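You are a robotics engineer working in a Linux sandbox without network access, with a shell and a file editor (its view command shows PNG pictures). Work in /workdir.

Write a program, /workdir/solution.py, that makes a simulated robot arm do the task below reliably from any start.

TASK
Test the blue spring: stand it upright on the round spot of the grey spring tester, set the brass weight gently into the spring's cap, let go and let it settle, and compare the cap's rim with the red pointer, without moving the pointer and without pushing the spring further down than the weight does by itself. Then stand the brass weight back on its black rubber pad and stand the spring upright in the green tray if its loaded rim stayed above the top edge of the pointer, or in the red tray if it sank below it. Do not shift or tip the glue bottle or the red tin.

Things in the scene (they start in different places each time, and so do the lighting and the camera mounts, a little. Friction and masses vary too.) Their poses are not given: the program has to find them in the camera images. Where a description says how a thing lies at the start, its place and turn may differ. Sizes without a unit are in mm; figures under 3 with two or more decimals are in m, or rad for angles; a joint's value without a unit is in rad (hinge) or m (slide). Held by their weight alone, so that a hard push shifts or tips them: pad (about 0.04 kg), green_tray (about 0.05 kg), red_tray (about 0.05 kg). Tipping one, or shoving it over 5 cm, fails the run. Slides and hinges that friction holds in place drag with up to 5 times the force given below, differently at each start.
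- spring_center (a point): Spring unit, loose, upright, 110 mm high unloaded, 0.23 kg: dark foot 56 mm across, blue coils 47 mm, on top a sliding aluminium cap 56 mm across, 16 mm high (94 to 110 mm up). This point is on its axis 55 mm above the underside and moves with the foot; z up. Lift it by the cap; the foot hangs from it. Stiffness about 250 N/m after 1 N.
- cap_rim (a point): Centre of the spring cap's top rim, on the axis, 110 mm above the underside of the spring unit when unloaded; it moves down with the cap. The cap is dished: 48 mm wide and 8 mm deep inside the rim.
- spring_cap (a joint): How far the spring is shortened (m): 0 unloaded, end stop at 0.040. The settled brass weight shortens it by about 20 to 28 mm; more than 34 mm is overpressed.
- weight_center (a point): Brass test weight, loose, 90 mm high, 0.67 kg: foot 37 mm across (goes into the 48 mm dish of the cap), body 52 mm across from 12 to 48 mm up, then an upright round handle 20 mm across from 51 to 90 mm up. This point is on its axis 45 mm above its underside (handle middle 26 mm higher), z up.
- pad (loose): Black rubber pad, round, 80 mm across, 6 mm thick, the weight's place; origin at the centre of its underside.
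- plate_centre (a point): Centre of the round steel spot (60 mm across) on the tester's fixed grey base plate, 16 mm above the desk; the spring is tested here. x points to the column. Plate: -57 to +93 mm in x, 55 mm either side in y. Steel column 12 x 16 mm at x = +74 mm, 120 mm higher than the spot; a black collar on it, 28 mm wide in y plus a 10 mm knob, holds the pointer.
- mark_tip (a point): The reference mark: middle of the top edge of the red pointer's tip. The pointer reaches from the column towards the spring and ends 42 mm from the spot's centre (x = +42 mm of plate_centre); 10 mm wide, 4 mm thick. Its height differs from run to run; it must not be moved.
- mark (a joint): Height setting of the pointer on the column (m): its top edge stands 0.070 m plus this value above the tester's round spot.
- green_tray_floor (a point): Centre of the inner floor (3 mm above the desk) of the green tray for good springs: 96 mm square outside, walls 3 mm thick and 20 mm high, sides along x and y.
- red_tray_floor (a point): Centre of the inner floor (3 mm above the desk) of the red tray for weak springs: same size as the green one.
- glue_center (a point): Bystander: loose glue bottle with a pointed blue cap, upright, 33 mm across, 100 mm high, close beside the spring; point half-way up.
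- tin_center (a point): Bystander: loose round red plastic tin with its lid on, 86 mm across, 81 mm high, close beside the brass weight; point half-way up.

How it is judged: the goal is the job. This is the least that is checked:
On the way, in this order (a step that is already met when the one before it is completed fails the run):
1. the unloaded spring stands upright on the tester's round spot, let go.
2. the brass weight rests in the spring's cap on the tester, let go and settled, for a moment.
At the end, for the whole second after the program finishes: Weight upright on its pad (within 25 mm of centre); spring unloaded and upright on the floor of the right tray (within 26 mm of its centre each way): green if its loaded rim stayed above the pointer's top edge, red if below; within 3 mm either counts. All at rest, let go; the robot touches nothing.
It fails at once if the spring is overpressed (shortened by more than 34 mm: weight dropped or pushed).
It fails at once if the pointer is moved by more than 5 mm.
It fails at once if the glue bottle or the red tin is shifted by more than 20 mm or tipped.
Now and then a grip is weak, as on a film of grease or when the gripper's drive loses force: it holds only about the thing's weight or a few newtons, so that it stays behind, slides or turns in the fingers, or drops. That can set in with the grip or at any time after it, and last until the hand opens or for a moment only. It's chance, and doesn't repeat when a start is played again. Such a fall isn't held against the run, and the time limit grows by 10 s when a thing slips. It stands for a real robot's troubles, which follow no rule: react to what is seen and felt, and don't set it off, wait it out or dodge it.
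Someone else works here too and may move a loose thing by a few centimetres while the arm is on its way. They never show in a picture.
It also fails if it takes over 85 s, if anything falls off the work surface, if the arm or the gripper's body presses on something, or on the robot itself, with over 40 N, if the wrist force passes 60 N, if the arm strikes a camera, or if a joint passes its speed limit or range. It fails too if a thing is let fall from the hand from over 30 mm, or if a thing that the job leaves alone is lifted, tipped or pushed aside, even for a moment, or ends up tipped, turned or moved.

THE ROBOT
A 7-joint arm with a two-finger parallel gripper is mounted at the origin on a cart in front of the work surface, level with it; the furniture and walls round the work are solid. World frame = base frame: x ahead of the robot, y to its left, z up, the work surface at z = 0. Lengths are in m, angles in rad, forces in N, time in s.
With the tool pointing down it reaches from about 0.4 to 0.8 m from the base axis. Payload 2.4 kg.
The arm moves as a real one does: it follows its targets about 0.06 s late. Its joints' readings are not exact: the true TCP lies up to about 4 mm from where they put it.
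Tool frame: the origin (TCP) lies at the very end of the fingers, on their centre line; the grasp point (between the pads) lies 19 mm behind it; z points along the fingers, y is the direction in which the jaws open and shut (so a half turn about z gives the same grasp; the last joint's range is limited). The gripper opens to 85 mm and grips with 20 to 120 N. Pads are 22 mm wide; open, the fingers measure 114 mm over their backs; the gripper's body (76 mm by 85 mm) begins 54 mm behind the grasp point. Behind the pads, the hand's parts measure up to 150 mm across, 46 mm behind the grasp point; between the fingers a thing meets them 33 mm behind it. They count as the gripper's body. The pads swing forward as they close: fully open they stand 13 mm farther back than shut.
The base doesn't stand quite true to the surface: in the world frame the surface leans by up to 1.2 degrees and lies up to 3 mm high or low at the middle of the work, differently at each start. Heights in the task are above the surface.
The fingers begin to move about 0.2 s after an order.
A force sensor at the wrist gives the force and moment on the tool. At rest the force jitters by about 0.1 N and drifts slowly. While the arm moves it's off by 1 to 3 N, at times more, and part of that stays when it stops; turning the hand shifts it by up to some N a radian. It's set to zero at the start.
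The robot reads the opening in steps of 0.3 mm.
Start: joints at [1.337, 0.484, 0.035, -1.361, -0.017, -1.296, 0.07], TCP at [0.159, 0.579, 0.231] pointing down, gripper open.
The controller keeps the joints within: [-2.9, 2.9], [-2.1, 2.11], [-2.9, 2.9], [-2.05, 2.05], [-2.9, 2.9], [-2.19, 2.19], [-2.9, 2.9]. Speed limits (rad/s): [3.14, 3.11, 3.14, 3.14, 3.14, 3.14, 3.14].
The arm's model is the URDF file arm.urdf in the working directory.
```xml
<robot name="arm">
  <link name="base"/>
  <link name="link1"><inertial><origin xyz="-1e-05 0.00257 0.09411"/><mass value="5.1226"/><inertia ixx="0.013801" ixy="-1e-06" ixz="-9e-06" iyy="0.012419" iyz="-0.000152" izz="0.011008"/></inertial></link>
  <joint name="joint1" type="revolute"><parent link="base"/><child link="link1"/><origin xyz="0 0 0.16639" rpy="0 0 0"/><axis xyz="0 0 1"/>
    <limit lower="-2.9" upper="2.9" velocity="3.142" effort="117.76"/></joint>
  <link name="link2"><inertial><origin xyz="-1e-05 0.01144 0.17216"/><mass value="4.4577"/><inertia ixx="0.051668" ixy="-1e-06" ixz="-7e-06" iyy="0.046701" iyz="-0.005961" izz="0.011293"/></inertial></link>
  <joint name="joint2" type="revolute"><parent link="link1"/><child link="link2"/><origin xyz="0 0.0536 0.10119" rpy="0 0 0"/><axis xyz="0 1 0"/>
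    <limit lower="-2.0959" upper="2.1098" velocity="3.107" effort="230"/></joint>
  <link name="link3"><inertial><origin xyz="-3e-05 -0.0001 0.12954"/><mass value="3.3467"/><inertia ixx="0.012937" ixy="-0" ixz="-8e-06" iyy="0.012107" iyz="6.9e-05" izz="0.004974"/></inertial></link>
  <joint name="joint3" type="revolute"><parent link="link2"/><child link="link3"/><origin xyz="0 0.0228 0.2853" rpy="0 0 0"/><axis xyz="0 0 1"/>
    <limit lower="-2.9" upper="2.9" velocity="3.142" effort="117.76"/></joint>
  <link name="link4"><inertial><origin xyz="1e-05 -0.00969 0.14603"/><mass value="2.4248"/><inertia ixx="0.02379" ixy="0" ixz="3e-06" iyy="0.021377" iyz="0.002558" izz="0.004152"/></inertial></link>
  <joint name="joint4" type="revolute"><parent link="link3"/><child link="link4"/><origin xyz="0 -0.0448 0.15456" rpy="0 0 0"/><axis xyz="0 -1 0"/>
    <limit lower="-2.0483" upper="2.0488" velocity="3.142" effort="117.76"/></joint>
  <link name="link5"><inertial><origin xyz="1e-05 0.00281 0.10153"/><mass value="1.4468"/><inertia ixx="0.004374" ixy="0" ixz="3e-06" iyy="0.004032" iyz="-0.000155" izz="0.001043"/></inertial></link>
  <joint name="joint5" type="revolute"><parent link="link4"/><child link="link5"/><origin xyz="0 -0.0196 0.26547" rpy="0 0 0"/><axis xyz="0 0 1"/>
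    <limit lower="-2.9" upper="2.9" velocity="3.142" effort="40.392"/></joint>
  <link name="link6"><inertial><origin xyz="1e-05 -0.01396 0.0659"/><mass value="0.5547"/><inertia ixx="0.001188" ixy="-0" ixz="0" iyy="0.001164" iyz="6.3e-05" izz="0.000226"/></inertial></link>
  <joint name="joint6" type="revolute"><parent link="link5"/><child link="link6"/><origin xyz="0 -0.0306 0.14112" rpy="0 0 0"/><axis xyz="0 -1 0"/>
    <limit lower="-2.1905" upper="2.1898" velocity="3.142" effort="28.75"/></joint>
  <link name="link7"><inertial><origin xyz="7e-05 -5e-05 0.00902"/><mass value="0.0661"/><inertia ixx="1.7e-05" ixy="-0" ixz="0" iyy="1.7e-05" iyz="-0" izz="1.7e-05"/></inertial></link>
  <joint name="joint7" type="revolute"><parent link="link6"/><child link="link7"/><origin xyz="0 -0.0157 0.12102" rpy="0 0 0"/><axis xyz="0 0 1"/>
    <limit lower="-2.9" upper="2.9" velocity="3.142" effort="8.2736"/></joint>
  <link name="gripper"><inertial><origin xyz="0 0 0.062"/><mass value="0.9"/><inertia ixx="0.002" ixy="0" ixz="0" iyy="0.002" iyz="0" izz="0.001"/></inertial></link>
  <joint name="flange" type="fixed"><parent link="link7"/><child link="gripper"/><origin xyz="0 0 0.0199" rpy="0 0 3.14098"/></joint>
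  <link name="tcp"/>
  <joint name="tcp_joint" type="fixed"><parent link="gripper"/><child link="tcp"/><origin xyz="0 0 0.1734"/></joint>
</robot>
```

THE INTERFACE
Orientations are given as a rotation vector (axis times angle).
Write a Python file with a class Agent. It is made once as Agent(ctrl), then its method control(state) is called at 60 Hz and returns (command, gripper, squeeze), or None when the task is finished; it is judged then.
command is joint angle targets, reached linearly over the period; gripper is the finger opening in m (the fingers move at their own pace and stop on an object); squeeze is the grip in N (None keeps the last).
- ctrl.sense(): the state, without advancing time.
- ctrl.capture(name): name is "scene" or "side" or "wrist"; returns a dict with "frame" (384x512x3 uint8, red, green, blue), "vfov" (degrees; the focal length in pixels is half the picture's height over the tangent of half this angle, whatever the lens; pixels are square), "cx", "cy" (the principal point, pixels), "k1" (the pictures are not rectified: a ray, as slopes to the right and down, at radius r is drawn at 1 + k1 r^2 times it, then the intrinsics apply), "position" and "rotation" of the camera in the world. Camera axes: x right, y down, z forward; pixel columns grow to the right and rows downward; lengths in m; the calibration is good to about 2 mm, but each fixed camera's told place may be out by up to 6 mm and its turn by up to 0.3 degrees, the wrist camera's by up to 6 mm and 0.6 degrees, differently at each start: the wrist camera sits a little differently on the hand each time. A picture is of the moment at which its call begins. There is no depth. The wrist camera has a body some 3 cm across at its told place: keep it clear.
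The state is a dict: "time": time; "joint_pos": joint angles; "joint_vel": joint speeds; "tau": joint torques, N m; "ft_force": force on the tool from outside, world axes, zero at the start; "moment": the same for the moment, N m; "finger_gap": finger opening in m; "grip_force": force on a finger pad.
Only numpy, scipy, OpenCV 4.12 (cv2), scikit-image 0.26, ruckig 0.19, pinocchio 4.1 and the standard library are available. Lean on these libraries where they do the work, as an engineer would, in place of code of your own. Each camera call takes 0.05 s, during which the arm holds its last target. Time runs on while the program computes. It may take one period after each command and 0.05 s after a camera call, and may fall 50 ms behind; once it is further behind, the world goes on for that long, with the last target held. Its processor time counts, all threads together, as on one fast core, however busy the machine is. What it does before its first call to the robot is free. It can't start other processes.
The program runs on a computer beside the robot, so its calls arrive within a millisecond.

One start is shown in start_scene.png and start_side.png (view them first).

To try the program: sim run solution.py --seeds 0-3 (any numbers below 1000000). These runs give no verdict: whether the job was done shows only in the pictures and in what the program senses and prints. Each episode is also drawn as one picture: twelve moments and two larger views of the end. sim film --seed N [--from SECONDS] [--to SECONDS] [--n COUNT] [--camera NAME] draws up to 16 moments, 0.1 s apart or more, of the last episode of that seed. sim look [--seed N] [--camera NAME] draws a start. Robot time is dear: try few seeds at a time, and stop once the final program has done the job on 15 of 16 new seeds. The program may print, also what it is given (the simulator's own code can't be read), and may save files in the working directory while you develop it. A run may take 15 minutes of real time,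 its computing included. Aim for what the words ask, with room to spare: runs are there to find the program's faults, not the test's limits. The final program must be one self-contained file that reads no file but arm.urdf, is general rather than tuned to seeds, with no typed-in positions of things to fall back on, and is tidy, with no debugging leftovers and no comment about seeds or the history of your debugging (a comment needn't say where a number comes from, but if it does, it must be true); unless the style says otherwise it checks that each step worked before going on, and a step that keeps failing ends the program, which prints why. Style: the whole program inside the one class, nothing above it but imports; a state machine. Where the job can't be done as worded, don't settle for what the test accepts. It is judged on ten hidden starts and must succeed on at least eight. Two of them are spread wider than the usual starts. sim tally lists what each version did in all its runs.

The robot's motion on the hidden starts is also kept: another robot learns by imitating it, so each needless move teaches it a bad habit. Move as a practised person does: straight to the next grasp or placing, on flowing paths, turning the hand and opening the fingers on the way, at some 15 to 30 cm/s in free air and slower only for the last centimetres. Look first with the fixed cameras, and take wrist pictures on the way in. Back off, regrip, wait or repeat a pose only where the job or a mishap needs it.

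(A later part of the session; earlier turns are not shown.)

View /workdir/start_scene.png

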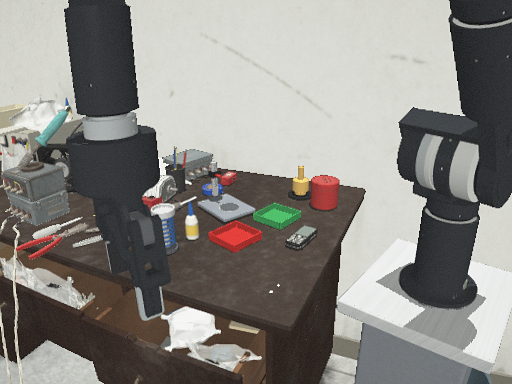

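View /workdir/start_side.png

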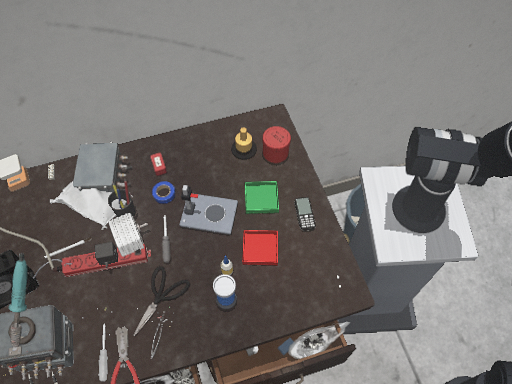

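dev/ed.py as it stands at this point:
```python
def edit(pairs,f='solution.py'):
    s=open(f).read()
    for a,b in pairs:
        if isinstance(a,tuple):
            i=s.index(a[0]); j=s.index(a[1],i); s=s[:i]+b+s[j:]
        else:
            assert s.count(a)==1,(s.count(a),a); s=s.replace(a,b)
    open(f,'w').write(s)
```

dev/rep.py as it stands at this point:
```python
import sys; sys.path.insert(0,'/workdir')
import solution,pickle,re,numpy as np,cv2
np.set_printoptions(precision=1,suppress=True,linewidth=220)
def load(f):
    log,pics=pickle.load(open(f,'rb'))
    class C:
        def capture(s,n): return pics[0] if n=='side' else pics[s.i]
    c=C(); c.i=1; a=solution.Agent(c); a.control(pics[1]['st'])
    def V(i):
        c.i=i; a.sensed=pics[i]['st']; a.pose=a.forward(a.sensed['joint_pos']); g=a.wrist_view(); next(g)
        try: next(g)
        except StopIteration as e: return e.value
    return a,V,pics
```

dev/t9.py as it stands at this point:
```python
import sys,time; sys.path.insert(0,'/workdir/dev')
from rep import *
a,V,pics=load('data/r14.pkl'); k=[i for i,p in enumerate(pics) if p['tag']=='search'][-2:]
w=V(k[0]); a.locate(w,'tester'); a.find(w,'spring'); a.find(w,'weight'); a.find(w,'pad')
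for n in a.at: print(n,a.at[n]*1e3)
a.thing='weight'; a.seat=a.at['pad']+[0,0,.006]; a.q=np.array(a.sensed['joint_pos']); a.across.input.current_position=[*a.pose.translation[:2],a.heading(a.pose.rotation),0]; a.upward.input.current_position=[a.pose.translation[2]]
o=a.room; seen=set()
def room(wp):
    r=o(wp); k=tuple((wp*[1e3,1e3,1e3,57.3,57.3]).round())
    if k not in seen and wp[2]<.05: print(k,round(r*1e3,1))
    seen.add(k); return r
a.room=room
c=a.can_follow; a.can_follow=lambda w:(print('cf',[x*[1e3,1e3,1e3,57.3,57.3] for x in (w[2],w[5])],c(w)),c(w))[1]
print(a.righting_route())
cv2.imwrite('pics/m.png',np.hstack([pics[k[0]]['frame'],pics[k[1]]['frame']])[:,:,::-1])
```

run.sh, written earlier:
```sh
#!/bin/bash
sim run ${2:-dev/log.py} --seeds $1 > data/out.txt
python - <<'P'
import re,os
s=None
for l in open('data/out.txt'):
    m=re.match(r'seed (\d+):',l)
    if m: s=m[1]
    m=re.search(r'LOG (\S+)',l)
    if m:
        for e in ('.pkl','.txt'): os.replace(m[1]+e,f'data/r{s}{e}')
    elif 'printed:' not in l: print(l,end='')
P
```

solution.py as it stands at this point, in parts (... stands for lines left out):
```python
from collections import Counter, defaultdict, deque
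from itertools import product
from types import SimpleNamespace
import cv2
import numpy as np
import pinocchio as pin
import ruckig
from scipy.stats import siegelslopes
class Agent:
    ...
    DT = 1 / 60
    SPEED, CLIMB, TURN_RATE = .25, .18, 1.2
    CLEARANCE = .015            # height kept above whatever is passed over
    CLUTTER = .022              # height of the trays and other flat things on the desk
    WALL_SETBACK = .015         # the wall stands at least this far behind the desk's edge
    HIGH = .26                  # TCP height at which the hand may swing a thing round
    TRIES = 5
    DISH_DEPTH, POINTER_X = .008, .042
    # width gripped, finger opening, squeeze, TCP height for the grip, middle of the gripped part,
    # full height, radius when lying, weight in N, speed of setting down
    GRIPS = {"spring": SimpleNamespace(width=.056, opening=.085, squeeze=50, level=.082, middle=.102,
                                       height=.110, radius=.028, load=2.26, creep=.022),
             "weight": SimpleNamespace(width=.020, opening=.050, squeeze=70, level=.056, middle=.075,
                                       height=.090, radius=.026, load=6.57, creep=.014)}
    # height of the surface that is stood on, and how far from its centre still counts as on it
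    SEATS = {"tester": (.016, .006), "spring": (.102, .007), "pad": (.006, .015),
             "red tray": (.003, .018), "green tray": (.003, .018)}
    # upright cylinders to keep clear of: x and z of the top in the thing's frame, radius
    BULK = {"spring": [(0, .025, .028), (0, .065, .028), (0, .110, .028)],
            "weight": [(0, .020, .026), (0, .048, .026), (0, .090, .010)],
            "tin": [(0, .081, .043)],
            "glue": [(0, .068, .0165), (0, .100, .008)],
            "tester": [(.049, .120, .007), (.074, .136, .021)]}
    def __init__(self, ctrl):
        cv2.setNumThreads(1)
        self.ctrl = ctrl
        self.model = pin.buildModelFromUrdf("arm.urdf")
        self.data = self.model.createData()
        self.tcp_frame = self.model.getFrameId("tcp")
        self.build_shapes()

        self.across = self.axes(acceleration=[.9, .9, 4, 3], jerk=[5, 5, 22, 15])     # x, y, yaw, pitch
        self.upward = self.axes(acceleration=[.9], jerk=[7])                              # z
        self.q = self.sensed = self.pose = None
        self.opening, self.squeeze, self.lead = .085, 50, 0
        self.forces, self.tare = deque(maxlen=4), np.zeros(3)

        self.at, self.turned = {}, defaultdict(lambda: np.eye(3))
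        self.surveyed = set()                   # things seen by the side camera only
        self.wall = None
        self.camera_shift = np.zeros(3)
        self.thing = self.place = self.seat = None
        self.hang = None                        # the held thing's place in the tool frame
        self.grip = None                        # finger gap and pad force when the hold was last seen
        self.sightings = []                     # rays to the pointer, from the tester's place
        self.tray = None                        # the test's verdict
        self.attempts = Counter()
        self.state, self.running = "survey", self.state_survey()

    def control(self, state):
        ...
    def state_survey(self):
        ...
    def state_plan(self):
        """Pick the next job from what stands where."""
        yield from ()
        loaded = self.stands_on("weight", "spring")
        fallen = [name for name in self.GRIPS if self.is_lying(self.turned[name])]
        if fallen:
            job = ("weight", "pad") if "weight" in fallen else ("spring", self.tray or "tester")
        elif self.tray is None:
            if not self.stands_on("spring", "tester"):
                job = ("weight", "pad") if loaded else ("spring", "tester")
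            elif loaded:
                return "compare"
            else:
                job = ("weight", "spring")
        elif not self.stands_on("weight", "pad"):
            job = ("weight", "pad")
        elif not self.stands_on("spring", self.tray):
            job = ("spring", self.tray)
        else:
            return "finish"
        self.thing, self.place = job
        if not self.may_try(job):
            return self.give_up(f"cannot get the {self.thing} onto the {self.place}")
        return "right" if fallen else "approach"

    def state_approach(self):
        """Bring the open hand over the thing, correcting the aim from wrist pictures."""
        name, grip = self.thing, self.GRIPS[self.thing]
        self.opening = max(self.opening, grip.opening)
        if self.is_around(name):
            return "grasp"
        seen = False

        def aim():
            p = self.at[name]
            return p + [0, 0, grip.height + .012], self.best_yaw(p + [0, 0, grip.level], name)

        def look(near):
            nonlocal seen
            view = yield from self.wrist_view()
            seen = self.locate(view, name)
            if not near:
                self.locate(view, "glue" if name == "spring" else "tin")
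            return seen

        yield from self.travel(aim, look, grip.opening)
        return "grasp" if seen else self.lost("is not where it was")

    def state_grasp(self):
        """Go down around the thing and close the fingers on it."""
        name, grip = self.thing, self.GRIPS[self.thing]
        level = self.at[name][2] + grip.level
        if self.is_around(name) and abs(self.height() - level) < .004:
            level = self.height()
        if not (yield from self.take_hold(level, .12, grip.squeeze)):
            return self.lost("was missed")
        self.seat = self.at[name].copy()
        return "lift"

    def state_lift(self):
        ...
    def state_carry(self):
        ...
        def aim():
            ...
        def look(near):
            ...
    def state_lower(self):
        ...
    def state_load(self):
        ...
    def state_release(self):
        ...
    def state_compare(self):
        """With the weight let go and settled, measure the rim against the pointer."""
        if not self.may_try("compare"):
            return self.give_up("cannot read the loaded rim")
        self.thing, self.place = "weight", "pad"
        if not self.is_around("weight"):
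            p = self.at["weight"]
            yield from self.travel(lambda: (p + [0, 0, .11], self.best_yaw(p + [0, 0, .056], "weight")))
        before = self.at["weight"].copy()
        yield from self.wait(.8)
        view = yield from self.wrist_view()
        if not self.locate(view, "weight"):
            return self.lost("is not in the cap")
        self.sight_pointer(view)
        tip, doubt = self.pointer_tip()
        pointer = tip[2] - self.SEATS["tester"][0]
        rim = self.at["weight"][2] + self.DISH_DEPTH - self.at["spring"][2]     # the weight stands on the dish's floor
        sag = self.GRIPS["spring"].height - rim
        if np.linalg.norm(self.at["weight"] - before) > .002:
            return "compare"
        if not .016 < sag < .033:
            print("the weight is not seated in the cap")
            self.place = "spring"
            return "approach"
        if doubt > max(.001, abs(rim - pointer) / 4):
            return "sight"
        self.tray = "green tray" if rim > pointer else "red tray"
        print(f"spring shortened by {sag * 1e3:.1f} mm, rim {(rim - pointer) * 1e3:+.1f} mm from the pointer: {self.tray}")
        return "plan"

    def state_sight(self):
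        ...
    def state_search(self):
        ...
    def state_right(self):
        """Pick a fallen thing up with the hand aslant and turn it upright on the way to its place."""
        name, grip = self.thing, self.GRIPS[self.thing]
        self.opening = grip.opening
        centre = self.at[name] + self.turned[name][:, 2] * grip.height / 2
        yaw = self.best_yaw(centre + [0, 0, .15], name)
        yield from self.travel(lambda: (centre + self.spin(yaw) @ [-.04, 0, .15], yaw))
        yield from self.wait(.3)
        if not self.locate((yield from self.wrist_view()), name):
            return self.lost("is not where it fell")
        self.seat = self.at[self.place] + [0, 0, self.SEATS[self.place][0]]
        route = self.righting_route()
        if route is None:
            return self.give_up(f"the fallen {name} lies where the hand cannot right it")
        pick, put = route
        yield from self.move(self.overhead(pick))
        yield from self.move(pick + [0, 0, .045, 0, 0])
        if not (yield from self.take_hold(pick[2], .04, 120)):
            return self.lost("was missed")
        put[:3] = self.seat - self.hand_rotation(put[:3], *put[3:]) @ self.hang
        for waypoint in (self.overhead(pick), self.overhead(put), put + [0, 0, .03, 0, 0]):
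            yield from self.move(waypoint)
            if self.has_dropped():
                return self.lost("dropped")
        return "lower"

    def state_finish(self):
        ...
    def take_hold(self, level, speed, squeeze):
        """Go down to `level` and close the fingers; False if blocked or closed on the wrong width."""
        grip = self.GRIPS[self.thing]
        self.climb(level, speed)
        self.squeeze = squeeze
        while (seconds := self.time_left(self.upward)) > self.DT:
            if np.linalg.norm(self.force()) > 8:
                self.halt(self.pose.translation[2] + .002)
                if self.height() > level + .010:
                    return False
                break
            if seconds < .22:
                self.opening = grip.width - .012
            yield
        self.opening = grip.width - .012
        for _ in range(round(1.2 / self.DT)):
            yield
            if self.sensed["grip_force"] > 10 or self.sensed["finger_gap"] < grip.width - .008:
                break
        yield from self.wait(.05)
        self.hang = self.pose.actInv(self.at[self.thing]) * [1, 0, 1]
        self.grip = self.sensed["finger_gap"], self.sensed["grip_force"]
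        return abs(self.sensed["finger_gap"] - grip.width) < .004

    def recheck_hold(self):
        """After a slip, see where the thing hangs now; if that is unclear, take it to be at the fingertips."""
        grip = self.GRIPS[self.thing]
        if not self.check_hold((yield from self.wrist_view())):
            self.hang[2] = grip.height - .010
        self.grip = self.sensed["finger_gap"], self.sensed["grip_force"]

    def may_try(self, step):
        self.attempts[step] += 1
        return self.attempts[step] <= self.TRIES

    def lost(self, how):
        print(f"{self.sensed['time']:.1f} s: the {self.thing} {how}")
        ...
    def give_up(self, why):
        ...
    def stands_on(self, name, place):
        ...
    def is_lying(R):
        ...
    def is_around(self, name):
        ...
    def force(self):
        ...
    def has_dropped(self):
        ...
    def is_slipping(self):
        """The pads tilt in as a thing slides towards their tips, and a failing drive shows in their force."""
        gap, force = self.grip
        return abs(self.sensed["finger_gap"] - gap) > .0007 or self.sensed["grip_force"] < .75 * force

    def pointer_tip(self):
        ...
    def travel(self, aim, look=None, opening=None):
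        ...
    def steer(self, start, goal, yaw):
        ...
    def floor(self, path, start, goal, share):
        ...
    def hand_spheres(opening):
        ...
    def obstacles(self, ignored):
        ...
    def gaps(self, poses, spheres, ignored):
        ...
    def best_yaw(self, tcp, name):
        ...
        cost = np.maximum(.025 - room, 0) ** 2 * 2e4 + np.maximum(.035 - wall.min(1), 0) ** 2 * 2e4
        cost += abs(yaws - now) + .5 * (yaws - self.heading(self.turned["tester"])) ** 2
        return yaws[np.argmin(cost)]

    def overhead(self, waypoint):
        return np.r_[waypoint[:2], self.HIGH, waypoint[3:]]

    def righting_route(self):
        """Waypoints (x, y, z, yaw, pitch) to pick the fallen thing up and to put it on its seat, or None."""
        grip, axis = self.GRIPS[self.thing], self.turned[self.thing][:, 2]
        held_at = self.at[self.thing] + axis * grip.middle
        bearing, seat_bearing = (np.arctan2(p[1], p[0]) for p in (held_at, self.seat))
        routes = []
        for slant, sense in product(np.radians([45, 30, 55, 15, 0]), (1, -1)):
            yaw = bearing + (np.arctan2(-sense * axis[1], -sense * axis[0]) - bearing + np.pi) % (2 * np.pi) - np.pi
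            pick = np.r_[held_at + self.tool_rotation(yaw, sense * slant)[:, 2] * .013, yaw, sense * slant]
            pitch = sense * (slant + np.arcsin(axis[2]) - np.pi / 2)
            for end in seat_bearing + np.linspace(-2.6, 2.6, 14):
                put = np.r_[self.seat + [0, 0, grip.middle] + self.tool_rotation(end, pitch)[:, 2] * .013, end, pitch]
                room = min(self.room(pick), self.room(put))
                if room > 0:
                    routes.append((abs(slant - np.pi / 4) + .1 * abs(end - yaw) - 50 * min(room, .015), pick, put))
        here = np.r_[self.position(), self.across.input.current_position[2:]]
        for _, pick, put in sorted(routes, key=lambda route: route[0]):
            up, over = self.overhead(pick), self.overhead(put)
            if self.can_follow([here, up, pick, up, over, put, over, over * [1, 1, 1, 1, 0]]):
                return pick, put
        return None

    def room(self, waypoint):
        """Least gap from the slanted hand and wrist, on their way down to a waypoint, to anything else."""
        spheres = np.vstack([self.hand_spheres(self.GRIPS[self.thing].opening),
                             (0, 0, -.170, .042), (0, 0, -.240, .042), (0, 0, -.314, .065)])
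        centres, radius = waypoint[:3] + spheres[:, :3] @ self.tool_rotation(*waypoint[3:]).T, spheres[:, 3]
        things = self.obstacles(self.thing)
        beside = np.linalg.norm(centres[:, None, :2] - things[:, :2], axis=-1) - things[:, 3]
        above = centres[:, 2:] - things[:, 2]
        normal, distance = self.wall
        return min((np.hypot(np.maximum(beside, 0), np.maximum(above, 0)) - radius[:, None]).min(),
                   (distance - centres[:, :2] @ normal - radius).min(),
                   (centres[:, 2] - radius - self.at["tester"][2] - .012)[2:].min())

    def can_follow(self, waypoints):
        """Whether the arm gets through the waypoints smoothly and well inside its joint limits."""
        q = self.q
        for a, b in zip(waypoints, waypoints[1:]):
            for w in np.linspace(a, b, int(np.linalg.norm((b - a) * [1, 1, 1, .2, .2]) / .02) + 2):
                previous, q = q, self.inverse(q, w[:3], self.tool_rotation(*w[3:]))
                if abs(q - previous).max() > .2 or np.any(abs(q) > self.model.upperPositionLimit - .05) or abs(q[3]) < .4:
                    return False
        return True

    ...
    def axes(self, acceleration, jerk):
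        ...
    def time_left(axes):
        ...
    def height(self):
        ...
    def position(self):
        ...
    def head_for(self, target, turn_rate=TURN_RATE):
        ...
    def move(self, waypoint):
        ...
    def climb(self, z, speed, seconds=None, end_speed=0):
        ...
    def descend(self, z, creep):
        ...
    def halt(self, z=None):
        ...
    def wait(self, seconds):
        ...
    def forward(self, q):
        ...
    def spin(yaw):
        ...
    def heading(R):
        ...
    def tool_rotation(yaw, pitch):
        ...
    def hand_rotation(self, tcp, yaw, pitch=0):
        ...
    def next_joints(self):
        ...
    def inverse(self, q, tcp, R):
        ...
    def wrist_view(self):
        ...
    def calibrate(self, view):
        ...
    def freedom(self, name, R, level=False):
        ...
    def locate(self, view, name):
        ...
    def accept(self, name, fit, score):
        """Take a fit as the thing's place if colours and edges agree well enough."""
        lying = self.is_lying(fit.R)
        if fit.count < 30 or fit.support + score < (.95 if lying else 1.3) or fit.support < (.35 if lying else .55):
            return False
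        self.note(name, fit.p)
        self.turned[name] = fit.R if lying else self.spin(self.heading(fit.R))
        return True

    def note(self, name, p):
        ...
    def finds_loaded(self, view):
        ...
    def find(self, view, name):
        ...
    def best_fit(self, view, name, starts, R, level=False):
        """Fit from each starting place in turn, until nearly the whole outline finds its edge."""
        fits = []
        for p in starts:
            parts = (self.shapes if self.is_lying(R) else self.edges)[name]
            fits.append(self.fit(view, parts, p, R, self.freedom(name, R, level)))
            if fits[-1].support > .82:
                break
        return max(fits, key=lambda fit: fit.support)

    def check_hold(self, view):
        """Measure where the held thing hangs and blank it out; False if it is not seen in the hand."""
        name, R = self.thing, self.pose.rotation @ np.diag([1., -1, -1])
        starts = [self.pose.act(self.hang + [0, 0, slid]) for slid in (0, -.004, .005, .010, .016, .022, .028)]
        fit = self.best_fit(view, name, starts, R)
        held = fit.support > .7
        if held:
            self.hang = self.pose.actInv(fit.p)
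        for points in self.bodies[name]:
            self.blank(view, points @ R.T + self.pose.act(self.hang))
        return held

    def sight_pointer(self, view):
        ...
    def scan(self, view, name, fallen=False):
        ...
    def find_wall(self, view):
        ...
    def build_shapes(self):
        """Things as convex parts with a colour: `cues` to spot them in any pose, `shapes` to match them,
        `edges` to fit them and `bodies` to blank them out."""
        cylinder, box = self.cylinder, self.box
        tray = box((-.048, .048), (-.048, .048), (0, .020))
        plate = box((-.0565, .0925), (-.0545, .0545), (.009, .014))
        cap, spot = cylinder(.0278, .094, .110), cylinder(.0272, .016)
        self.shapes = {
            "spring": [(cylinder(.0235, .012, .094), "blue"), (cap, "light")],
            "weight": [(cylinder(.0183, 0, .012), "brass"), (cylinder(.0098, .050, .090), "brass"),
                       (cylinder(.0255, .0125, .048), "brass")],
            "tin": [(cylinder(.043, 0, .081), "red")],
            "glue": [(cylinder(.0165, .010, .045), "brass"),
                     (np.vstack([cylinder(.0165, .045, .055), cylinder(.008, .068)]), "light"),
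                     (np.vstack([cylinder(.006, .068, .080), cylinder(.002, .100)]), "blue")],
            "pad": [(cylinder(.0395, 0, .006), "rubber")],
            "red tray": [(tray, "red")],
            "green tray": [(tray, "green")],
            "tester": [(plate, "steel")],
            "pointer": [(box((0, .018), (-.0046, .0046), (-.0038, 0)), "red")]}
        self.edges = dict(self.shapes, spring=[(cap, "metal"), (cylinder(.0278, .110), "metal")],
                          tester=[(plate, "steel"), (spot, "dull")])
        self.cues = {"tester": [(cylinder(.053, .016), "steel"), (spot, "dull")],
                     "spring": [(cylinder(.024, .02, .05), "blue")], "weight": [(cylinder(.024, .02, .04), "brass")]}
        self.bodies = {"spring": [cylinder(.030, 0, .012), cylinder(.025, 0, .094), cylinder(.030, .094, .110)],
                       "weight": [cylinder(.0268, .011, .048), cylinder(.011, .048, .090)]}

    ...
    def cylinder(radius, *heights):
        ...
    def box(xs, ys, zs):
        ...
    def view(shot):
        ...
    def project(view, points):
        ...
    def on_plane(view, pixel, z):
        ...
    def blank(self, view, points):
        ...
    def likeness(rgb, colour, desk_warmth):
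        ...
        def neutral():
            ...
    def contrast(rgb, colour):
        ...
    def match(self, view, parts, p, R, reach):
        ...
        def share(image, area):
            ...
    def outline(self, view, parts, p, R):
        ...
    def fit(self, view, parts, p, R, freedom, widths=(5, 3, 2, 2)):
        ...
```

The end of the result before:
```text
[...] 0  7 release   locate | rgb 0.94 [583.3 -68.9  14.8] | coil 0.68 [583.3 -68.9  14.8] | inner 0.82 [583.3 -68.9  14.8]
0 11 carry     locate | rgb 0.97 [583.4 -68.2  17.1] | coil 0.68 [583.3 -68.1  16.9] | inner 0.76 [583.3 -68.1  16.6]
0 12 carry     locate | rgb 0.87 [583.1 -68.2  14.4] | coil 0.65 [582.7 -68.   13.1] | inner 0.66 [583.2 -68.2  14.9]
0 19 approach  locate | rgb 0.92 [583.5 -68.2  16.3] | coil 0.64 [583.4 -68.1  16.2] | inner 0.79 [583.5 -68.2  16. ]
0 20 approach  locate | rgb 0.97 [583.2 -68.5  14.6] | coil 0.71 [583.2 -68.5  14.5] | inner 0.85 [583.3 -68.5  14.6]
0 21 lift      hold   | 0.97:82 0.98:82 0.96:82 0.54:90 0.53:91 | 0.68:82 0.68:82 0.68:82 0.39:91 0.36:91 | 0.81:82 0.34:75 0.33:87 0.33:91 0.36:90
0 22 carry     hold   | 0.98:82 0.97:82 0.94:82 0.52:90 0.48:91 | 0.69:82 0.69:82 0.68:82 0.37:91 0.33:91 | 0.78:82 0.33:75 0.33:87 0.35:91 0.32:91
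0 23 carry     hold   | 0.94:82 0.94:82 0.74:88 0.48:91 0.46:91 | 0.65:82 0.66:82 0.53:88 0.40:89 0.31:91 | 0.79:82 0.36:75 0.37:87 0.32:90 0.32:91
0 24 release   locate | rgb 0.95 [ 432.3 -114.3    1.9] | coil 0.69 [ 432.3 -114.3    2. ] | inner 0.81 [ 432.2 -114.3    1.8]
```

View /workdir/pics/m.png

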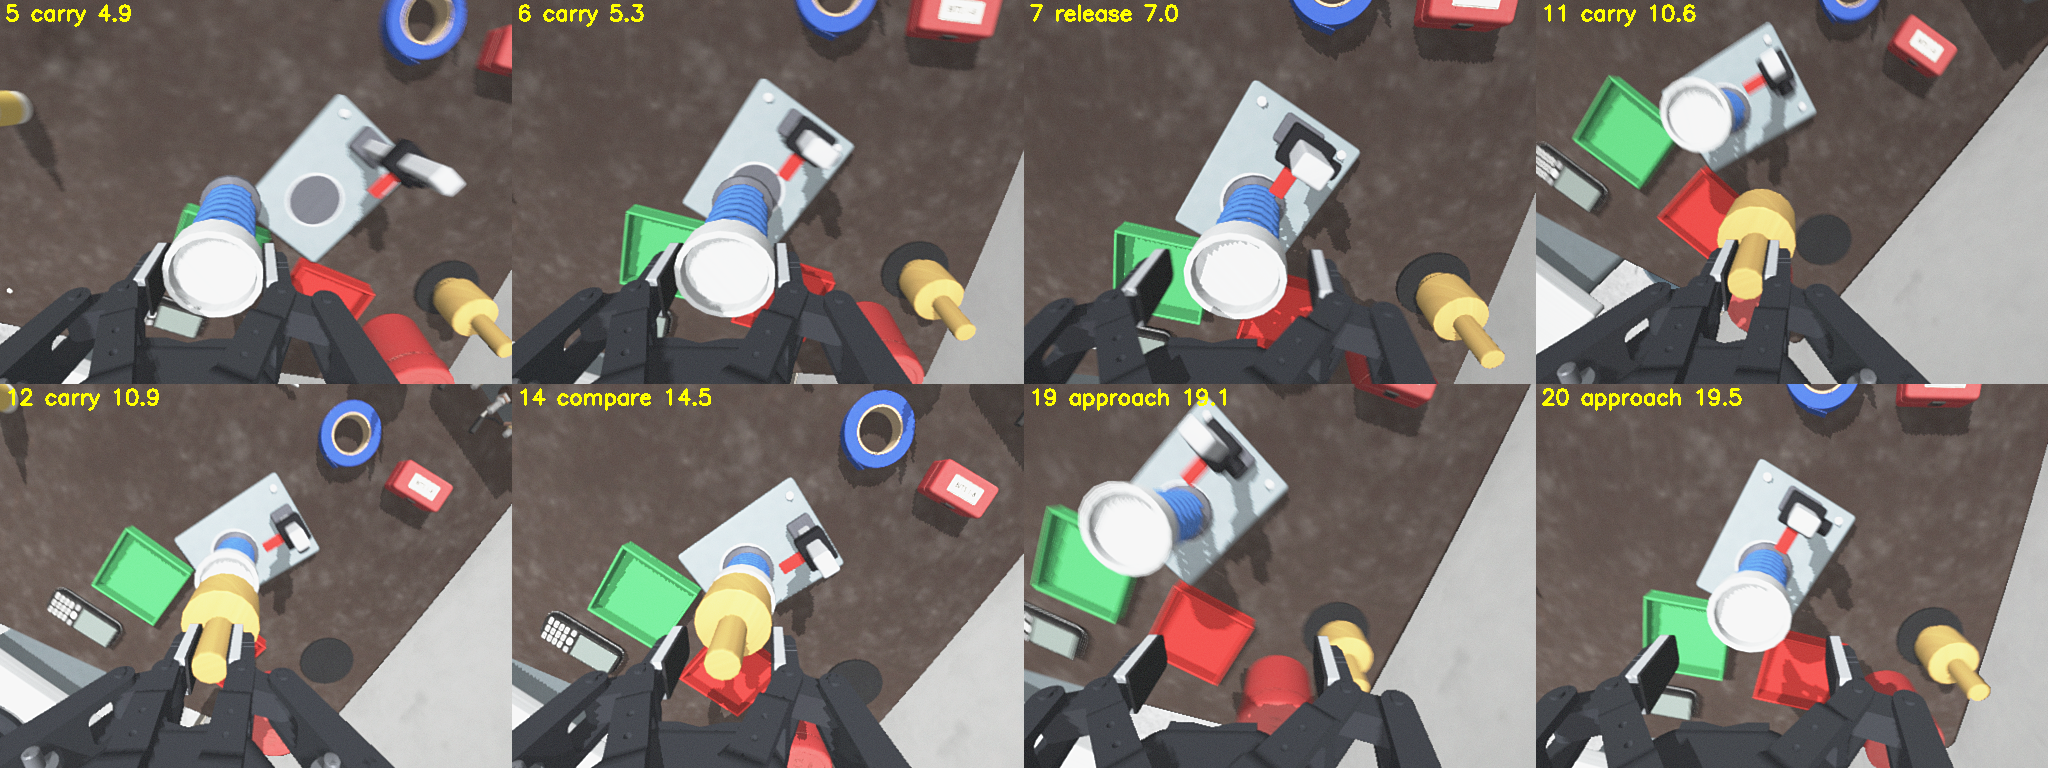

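```bash
cd /workdir && python - <<'E'
import sys; sys.path.insert(0,'dev')
from ed import edit
edit([("""spring=[(cap, "metal"), (cylinder(.0278, .110), "metal")],
                          tester=[(plate, "steel"), (spot, "dull")])""","""tester=[(plate, "steel"), (spot, "dull")],
                          spring=[(part, "metal") for part in (cap, cylinder(.0278, .110), cylinder(.0243, .110))])"""),
("held = fit.support > .7","held = fit.support > .6"),
("fits[-1].support > .82","fits[-1].support > .78"),
("(.95 if lying else 1.3) or fit.support < (.35 if lying else .55)","(.95 if lying else 1.25) or fit.support < (.35 if lying else .5)"),
])
E
dev/run.sh 13-16 dev/drop.py
```

```text
seed 13: ran (29.51 s, 0.64 s of it while the program computed)
  peaks (forces smoothed over 0.04 s; joint_speed as a share of its limit): {'wrist_N': 8.59, 'joint_speed': 0.23}; upsets: ['green_tray was moved 32 mm at 2.4 s']
    drop ('spring', 'tester') 5.13
    5.7 s: the spring found no seat
    spring shortened by 24.2 mm, rim +13.2 mm from the pointer: green tray
seed 14: ran (15.99 s, 0.11 s of it while the program computed)
  peaks (forces smoothed over 0.04 s; joint_speed as a share of its limit): {'wrist_N': 8.6, 'joint_speed': 0.29}
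    drop ('weight', 'spring') 12.07
    12.6 s: the weight dropped
    giving up: the fallen weight lies where the hand cannot right it
seed 15: ran (30.61 s, 0.23 s of it while the program computed)
  peaks (forces smoothed over 0.04 s; joint_speed as a share of its limit): {'wrist_N': 8.87, 'joint_speed': 0.44}
    drop ('spring', 'tester') 4.61
    5.2 s: the spring dropped
    spring shortened by 24.0 mm, rim -3.7 mm from the pointer: red tray
seed 16: ran (15.38 s, 0.25 s of it while the program computed)
  peaks (forces smoothed over 0.04 s; joint_speed as a share of its limit): {'wrist_N': 8.57, 'joint_speed': 0.32}; upsets: ['green_tray was moved 20 mm at 5.9 s']
    drop ('weight', 'spring') 11.40
    12.0 s: the weight dropped
    giving up: the fallen weight lies where the hand cannot right it
seed 13 drawn, picture: /workdir/pics/film_52_13.png
seed 14 drawn, picture: /workdir/pics/film_52_14.png
seed 15 drawn, picture: /workdir/pics/film_52_15.png
seed 16 drawn, picture: /workdir/pics/film_52_16.png
4 run
```

```bash
cd /workdir && tail -12 data/r14.txt; tail -12 data/r16.txt; cat > dev/t9.py <<'E'
import sys,time; sys.path.insert(0,'/workdir/dev')
from rep import *
t=[]
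for s in sys.argv[1:]:
    a,V,pics=load(f'data/r{s}.pkl'); k=[i for i,p in enumerate(pics) if p['tag']=='search'][:2]
    w=V(k[0]); a.locate(w,'tester'); a.find(w,'spring'); a.find(w,'weight'); a.locate(w,'pad'); a.locate(V(len(pics)-1),'weight')
    for n in a.at: print(n,a.at[n]*1e3,end='; ')
    print(a.turned['weight'][:,2]*100)
    a.thing='weight'; a.seat=a.at['pad']+[0,0,.006]; a.q=np.array(a.sensed['joint_pos']); a.across.input.current_position=[*a.pose.translation[:2],a.heading(a.pose.rotation),0]; a.upward.input.current_position=[a.pose.translation[2]]
    o=a.room; seen=set()
    def room(wp):
        r=o(wp); k=tuple((wp*[1e3,1e3,1e3,57.3,57.3]).round().tolist())
        if k not in seen and wp[2]<.05: print(k,round(r*1e3,1))
        seen.add(k); return r
    a.room=room
    c=a.can_follow; a.can_follow=lambda w:(print('cf',[x*[1e3,1e3,1e3,57.3,57.3] for x in (w[2],w[5])],c(w)),c(w))[1]
    print(a.righting_route())
    t.append(np.hstack([pics[k[0]]['frame'],pics[k[1]]['frame'],pics[-1]['frame']])[:,:,::-1])
cv2.imwrite('pics/m.png',np.vstack(t))
E
python dev/t9.py 14 16
```

View /workdir/pics/m.png

```text
12.28 [11]   locate spring True [600.4  36.7  13.5] d [ 0.2  0.3 -0. ] m0.76 f0.76/154
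12.28 [11]   sight True [ 41.1   8.  107.4] 0.74 m0.84 f1.00/56
12.36 [12]   hold True [-0.2  0.9 74.7] f1.00/84
12.57 [13]   hold False [-0.2  0.9 74.7] f0.08/9
12.64 [13] search weight spring [604.8  45.  203.6] yaw 41 F [ 0.6 -2.  -0.5]
13.41 [14]   locate weight False [600.4  36.7  91.5] d [0. 0. 0.] m0.00 
13.41 [15]   locate spring True [599.7  34.4  13.5] d [-0.7 -2.4  0. ] m0.71 f0.79/271
13.41 [15]   locate weight False [625.6 302.3   3.8] d [0. 0. 0.] m0.00 
13.41 [15]   locate pad True [624.5 303.5  -2.4] d [ 0.1  1.4 -1.3] m0.82 f0.99/67
13.41 [15] right weight pad [602.9  36.4 219.4] yaw 41 F [-0.2 -0.  -0.3]
14.59 [16]   locate weight True [592.9 147.8  24.9] d [1.4 0.2 0.4] m0.91 f0.88/172
14.59 [16] None weight pad [552.9 166.4 173.6] yaw 41 F [-0.3 -0.3 -0.6]
10.85 [11]   hold True [-0.   0.  56.4] f0.99/80
10.85 [11] carry weight spring [ 526.4 -303.    78.5] yaw 59 F [-0.5  0.6 -7.7]
11.65 [12]   hold True [-0.1 -0.4 57.7] f0.91/70
11.93 [13]   hold False [-0.1 -0.4 57.7] f0.04/4
12.00 [13] search weight spring [570.6 -96.5 201.5] yaw 55 F [0.7 2.3 0.6]
13.03 [14]   locate weight False [595.3  13.8  93.5] d [0. 0. 0.] m0.50 f0.13/17
13.03 [15]   locate spring True [596.5  13.2  15.5] d [ 1.2 -0.6 -0. ] m0.63 f0.86/308
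13.03 [15]   locate weight False [ 528.4 -304.4    9.7] d [0. 0. 0.] m0.00 
13.03 [15]   locate pad False [ 525.9 -313.2    1.3] d [0. 0. 0.] m0.00 
13.03 [15] right weight pad [580.5 -40.1 221.1] yaw 54 F [0.1 0.1 0. ]
14.03 [16]   locate weight True [512.3 -94.6  26.2] d [1.  1.  0.1] m0.92 f0.99/163
14.03 [16] None weight pad [495.8 -83.5 176.2] yaw 52 F [ 0.2 -0.  -0.2]
spring [599.7  34.4  13.5]; weight [592.9 147.8  24.5]; tin [528.7 277.2  -2. ]; red tray [451.4 161.   -2. ]; green tray [ 461.8 -109.5   -2. ]; tester [600.2  36.8  -2. ]; glue [ 550.7 -208.2   -2. ]; pad [624.5 303.7  -2.7]; [-15.7  98.8  -0.4]
(583.0, 213.0, 15.0, -81.0, 45.0) -27.2
(583.0, 213.0, 15.0, 99.0, -45.0) -27.2
(582.0, 215.0, 13.0, -81.0, 30.0) -20.0
(582.0, 215.0, 13.0, 99.0, -30.0) -20.0
(583.0, 211.0, 17.0, -81.0, 55.0) -38.3
(583.0, 211.0, 17.0, 99.0, -55.0) -38.3
(582.0, 219.0, 12.0, -81.0, 15.0) -11.8
(582.0, 219.0, 12.0, 99.0, -15.0) -11.8
(581.0, 222.0, 11.0, -81.0, 0.0) 0.3
(581.0, 222.0, 11.0, 99.0, -0.0) 0.3
cf [array([581.1, 221.9,  11.2,  99.1,  -0. ]), array([616.3, 313.8,  78.4, 129.1,  90.2])] False
cf [array([581.1, 221.9,  11.2,  99.1,  -0. ]), array([613. , 309.8,  78.4, 152. ,  90.2])] False
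cf [array([581.1, 221.9,  11.2,  99.1,  -0. ]), array([611.5, 304.9,  78.4, 174.9,  90.2])] False
cf [array([581.1, 221.9,  11.2,  99.1,  -0. ]), array([627.3, 291. ,  78.4, -77.2,  90.2])] False
cf [array([581.1, 221.9,  11.2,  99.1,  -0. ]), array([ 622.2,  290.9,   78.4, -100.1,   90.2])] False
cf [array([581.1, 221.9,  11.2,  99.1,  -0. ]), array([ 617.4,  292.8,   78.4, -123. ,   90.2])] False
None
spring [625.1 337.8  -1. ]; weight [512.2 -94.7  25.4]; tin [ 422.4 -293.6   -1. ]; red tray [438.6 165.6  -1. ]; green tray [ 460.9 -174.    -1. ]; tester [595.3  13.5  -1. ]; glue [565.  278.4  -1. ]; pad [ 526.7 -313.2   -1. ]; [21.3 97.7  1.1]
(526.0, -30.0, 17.0, -102.0, 45.0) 28.4
(526.0, -30.0, 17.0, 78.0, -45.0) 25.0
(527.0, -28.0, 15.0, -102.0, 30.0) 35.9
(527.0, -28.0, 15.0, 78.0, -30.0) 35.9
(526.0, -32.0, 19.0, -102.0, 55.0) 22.2
(526.0, -32.0, 19.0, 78.0, -55.0) -1.6
(527.0, -25.0, 14.0, -102.0, 15.0) 40.6
(527.0, -25.0, 14.0, 78.0, -15.0) 40.6
(528.0, -21.0, 13.0, -102.0, 0.0) 42.2
(528.0, -21.0, 13.0, 78.0, -0.0) 42.2
cf [array([526.2, -30.4,  17. ,  77.7, -45. ]), array([ 535.8, -312.7,   70.7,    3.6,   44.4])] True
(array([ 0.5, -0. ,  0. ,  1.4, -0.8]), array([ 0.5, -0.3,  0.1,  0.1,  0.8]))
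```

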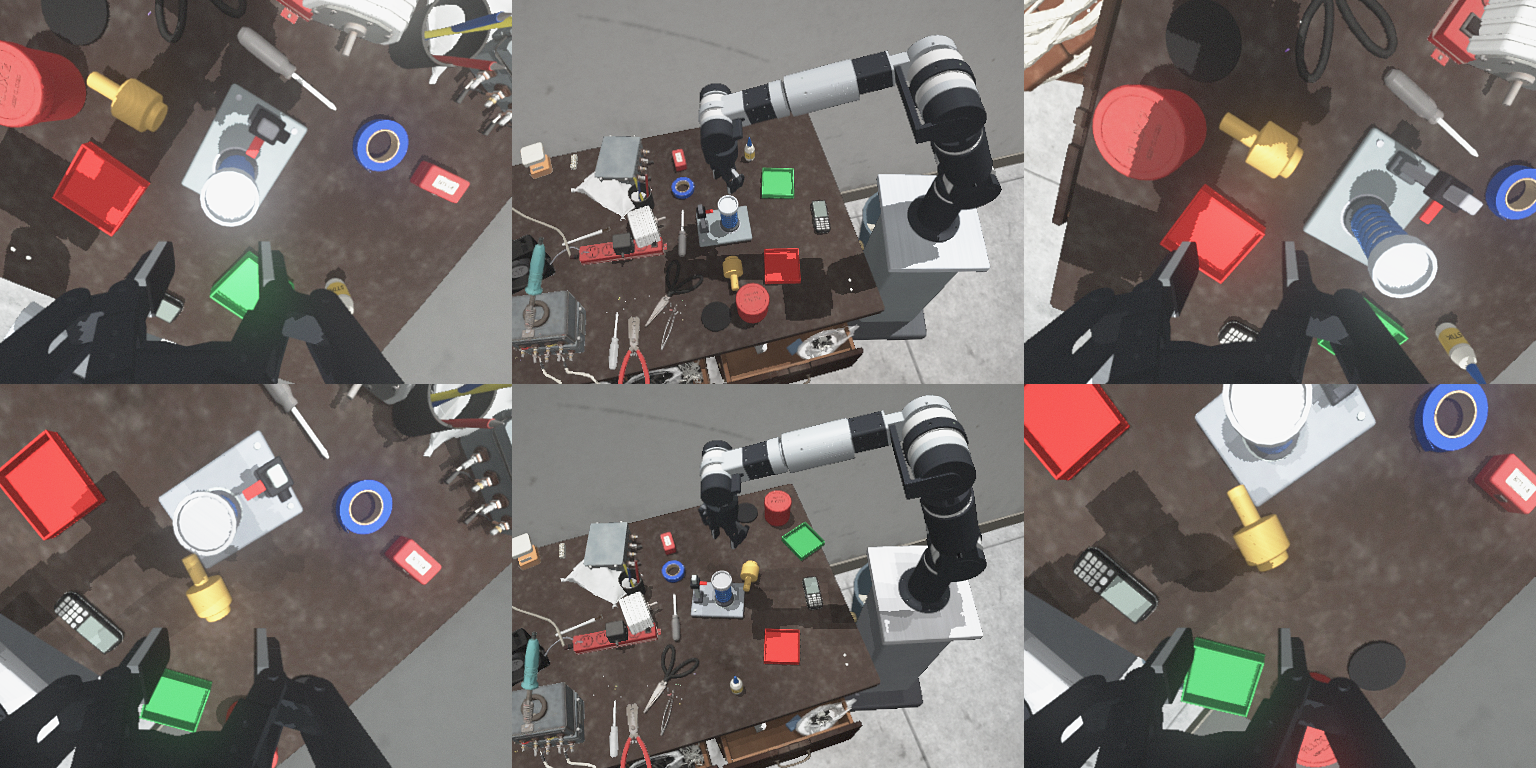

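```bash
cd /workdir && python - <<'E'
import sys,re; sys.path.insert(0,'dev')
from ed import edit
s=open('solution.py').read()
s=s.replace('self.grip = None                        # finger gap','self.hold = None                        # finger gap')
s=s.replace('self.grip = self.sensed["finger_gap"]','self.hold = self.sensed["finger_gap"]').replace('gap, force = self.grip','gap, force = self.hold')
s=s.replace('self.GRIPS[self.thing]','self.grip')
open('solution.py','w').write(s)
edit([
("self.thing = self.place = self.seat = None","self.thing = self.grip = self.place = self.seat = None"),
("        self.thing, self.place = job\n","        self.take_up(*job)\n"),
('        self.thing, self.place = "weight", "pad"\n','        self.take_up("weight", "pad")\n'),
("    def may_try(self, step):",'''    def take_up(self, thing, place):
        self.thing, self.grip, self.place = thing, self.GRIPS[thing], place

    def may_try(self, step):'''),
("    # height of the surface that is stood on","""    BODY_GRIP = SimpleNamespace(**dict(vars(GRIPS["weight"]), width=.052, opening=.072, middle=.030))
    # height of the surface that is stood on"""),
("""        route = self.righting_route()
        if route is None:
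""","""        route = self.righting_route(self.at[name], self.turned[name][:, 2])
        if route is None and name == "weight":
            route = self.laying_route()
        if route is None:
"""),
("""        pick, put = route
        yield from self.move(self.overhead(pick))
""","""        (pick, put), self.opening = route, self.grip.opening
        yield from self.move(self.overhead(pick))
"""),
(("    def righting_route(self):","    def room(self"),'''    def righting_route(self, place, axis):
        """Waypoints (x, y, z, yaw, pitch) to pick up the thing lying so and to stand it on its seat, or None."""
        grip = self.GRIPS[self.thing]
        held_at = place + axis * grip.middle
        routes = []
        for slant, sense in product(np.radians([45, 30, 55, 15, 0]), (1, -1)):
            pick = self.waypoint(held_at, self.yaw_along(-sense * axis, held_at), sense * slant)
            pitch = sense * (slant + np.arcsin(axis[2]) - np.pi / 2)
            for yaw in np.arctan2(self.seat[1], self.seat[0]) + np.linspace(-2.6, 2.6, 14):
                put = self.waypoint(self.seat + [0, 0, grip.middle], yaw, pitch)
                room = min(self.room(pick, grip), self.room(put, grip))
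                if room > 0:
                    routes.append((abs(slant - np.pi / 4) + .1 * abs(yaw - pick[3]) - 50 * min(room, .015), pick, put))
        routes.sort(key=lambda route: route[0])
        return next(((pick, put) for _, pick, put in routes if self.can_follow(pick, put)), None)

    def laying_route(self):
        """Waypoints to take the fallen weight by its body and lay it on its seat so that it can be righted."""
        grip, axis = self.BODY_GRIP, self.turned["weight"][:, 2]
        body, bed = self.at["weight"] + axis * grip.middle, self.seat + [0, 0, grip.radius]
        for turn, sense in product(sorted(np.linspace(-3, 3, 13), key=abs), (1, -1)):
            pick = self.waypoint(body, self.yaw_along(sense * axis, body), 0)
            put, laid = self.waypoint(bed, pick[3] + turn, 0), self.spin(turn) @ axis
            if (min(self.room(pick, grip), self.room(put, grip)) > 0 and self.can_follow(pick, put)
                    and self.righting_route(bed - laid * grip.middle, laid)):
                self.grip, self.seat = grip, bed - laid * grip.middle
                return pick, put
        return None

    def waypoint(self, held_at, yaw, pitch):
        return np.r_[held_at + self.tool_rotation(yaw, pitch)[:, 2] * .013, yaw, pitch]

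    @staticmethod
    def yaw_along(direction, p):
        """The direction's yaw, within half a turn of the arm's bearing at p."""
        bearing = np.arctan2(p[1], p[0])
        return bearing + (np.arctan2(direction[1], direction[0]) - bearing + np.pi) % (2 * np.pi) - np.pi

'''),
("def room(self, waypoint):","def room(self, waypoint, grip):"),
("np.vstack([self.hand_spheres(self.grip.opening),","np.vstack([self.hand_spheres(grip.opening),"),
(('    def can_follow(self','        for a, b in zip(waypoints'),'''    def can_follow(self, pick, put):
        """Whether the arm gets from here by way of pick to put smoothly and well inside its joint limits."""
        q, up, over = self.q, self.overhead(pick), self.overhead(put)
        here = np.r_[self.position(), self.across.input.current_position[2:]]
        waypoints = [here, up, pick, up, over, put, over, over * [1, 1, 1, 1, 0]]
'''),
("""        grip = self.grip
        if not self.check_hold((yield from self.wrist_view())):
            self.hang[2] = grip.height - .010""","""        if not self.check_hold((yield from self.wrist_view())):
            self.hang[2] = self.grip.height - .010"""),
])
E
grep -n "self.grip\b" solution.py | head -40; dev/run.sh 16 dev/drop.py; sed -n '/search/,$p' data/r16.txt
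```

```text
64:        self.thing = self.grip = self.place = self.seat = None
136:        name, grip = self.thing, self.grip
159:        name, grip = self.thing, self.grip
222:        load = self.grip.load
227:            self.descend(touch + .005, self.grip.creep)
265:        name, grip = self.thing, self.grip
325:        self.hang, self.opening = None, self.grip.opening
347:        name, grip = self.thing, self.grip
361:        (pick, put), self.opening = route, self.grip.opening
382:        grip = self.grip
407:            self.hang[2] = self.grip.height - .010
411:        self.thing, self.grip, self.place = thing, self.GRIPS[thing], place
444:        return self.hang is not None and self.sensed["finger_gap"] < self.grip.width - .006
598:                self.grip, self.seat = grip, bed - laid * grip.middle
seed 16: stopped at 38.79 s: the arm or the gripper's body pressed on something with over 40 N (gripper body on wall_y1_c0) (38.79 s, 0.71 s of it while the program computed)
  peaks (forces smoothed over 0.04 s; joint_speed as a share of its limit): {'wrist_N': 40.32, 'joint_speed': 0.49}; upsets: ['green_tray was moved 20 mm at 5.8 s']
    drop ('weight', 'spring') 11.28
    11.9 s: the weight dropped
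    35.6 s: the weight is not where it was
seed 16 drawn, picture: /workdir/pics/film_53_16.png
1 run
12.00 [13] search weight spring [570.6 -96.5 201.5] yaw 55 F [0.7 2.3 0.6]
13.03 [14]   locate weight False [595.3  13.8  93.5] d [0. 0. 0.] m0.50 f0.13/17
13.03 [15]   locate spring True [596.5  13.2  15.5] d [ 1.2 -0.6 -0. ] m0.63 f0.86/308
13.03 [15]   locate weight False [ 528.4 -304.4    9.7] d [0. 0. 0.] m0.00 
13.03 [15]   locate pad False [ 525.9 -313.2    1.3] d [0. 0. 0.] m0.00 
13.03 [15] right weight pad [580.5 -40.1 221.1] yaw 54 F [0.1 0.1 0. ]
14.03 [16]   locate weight True [512.3 -94.6  26.2] d [1.  1.  0.1] m0.92 f0.99/163
14.03 [16] None weight pad [495.8 -83.5 176.2] yaw 52 F [ 0.2 -0.  -0.2]
```

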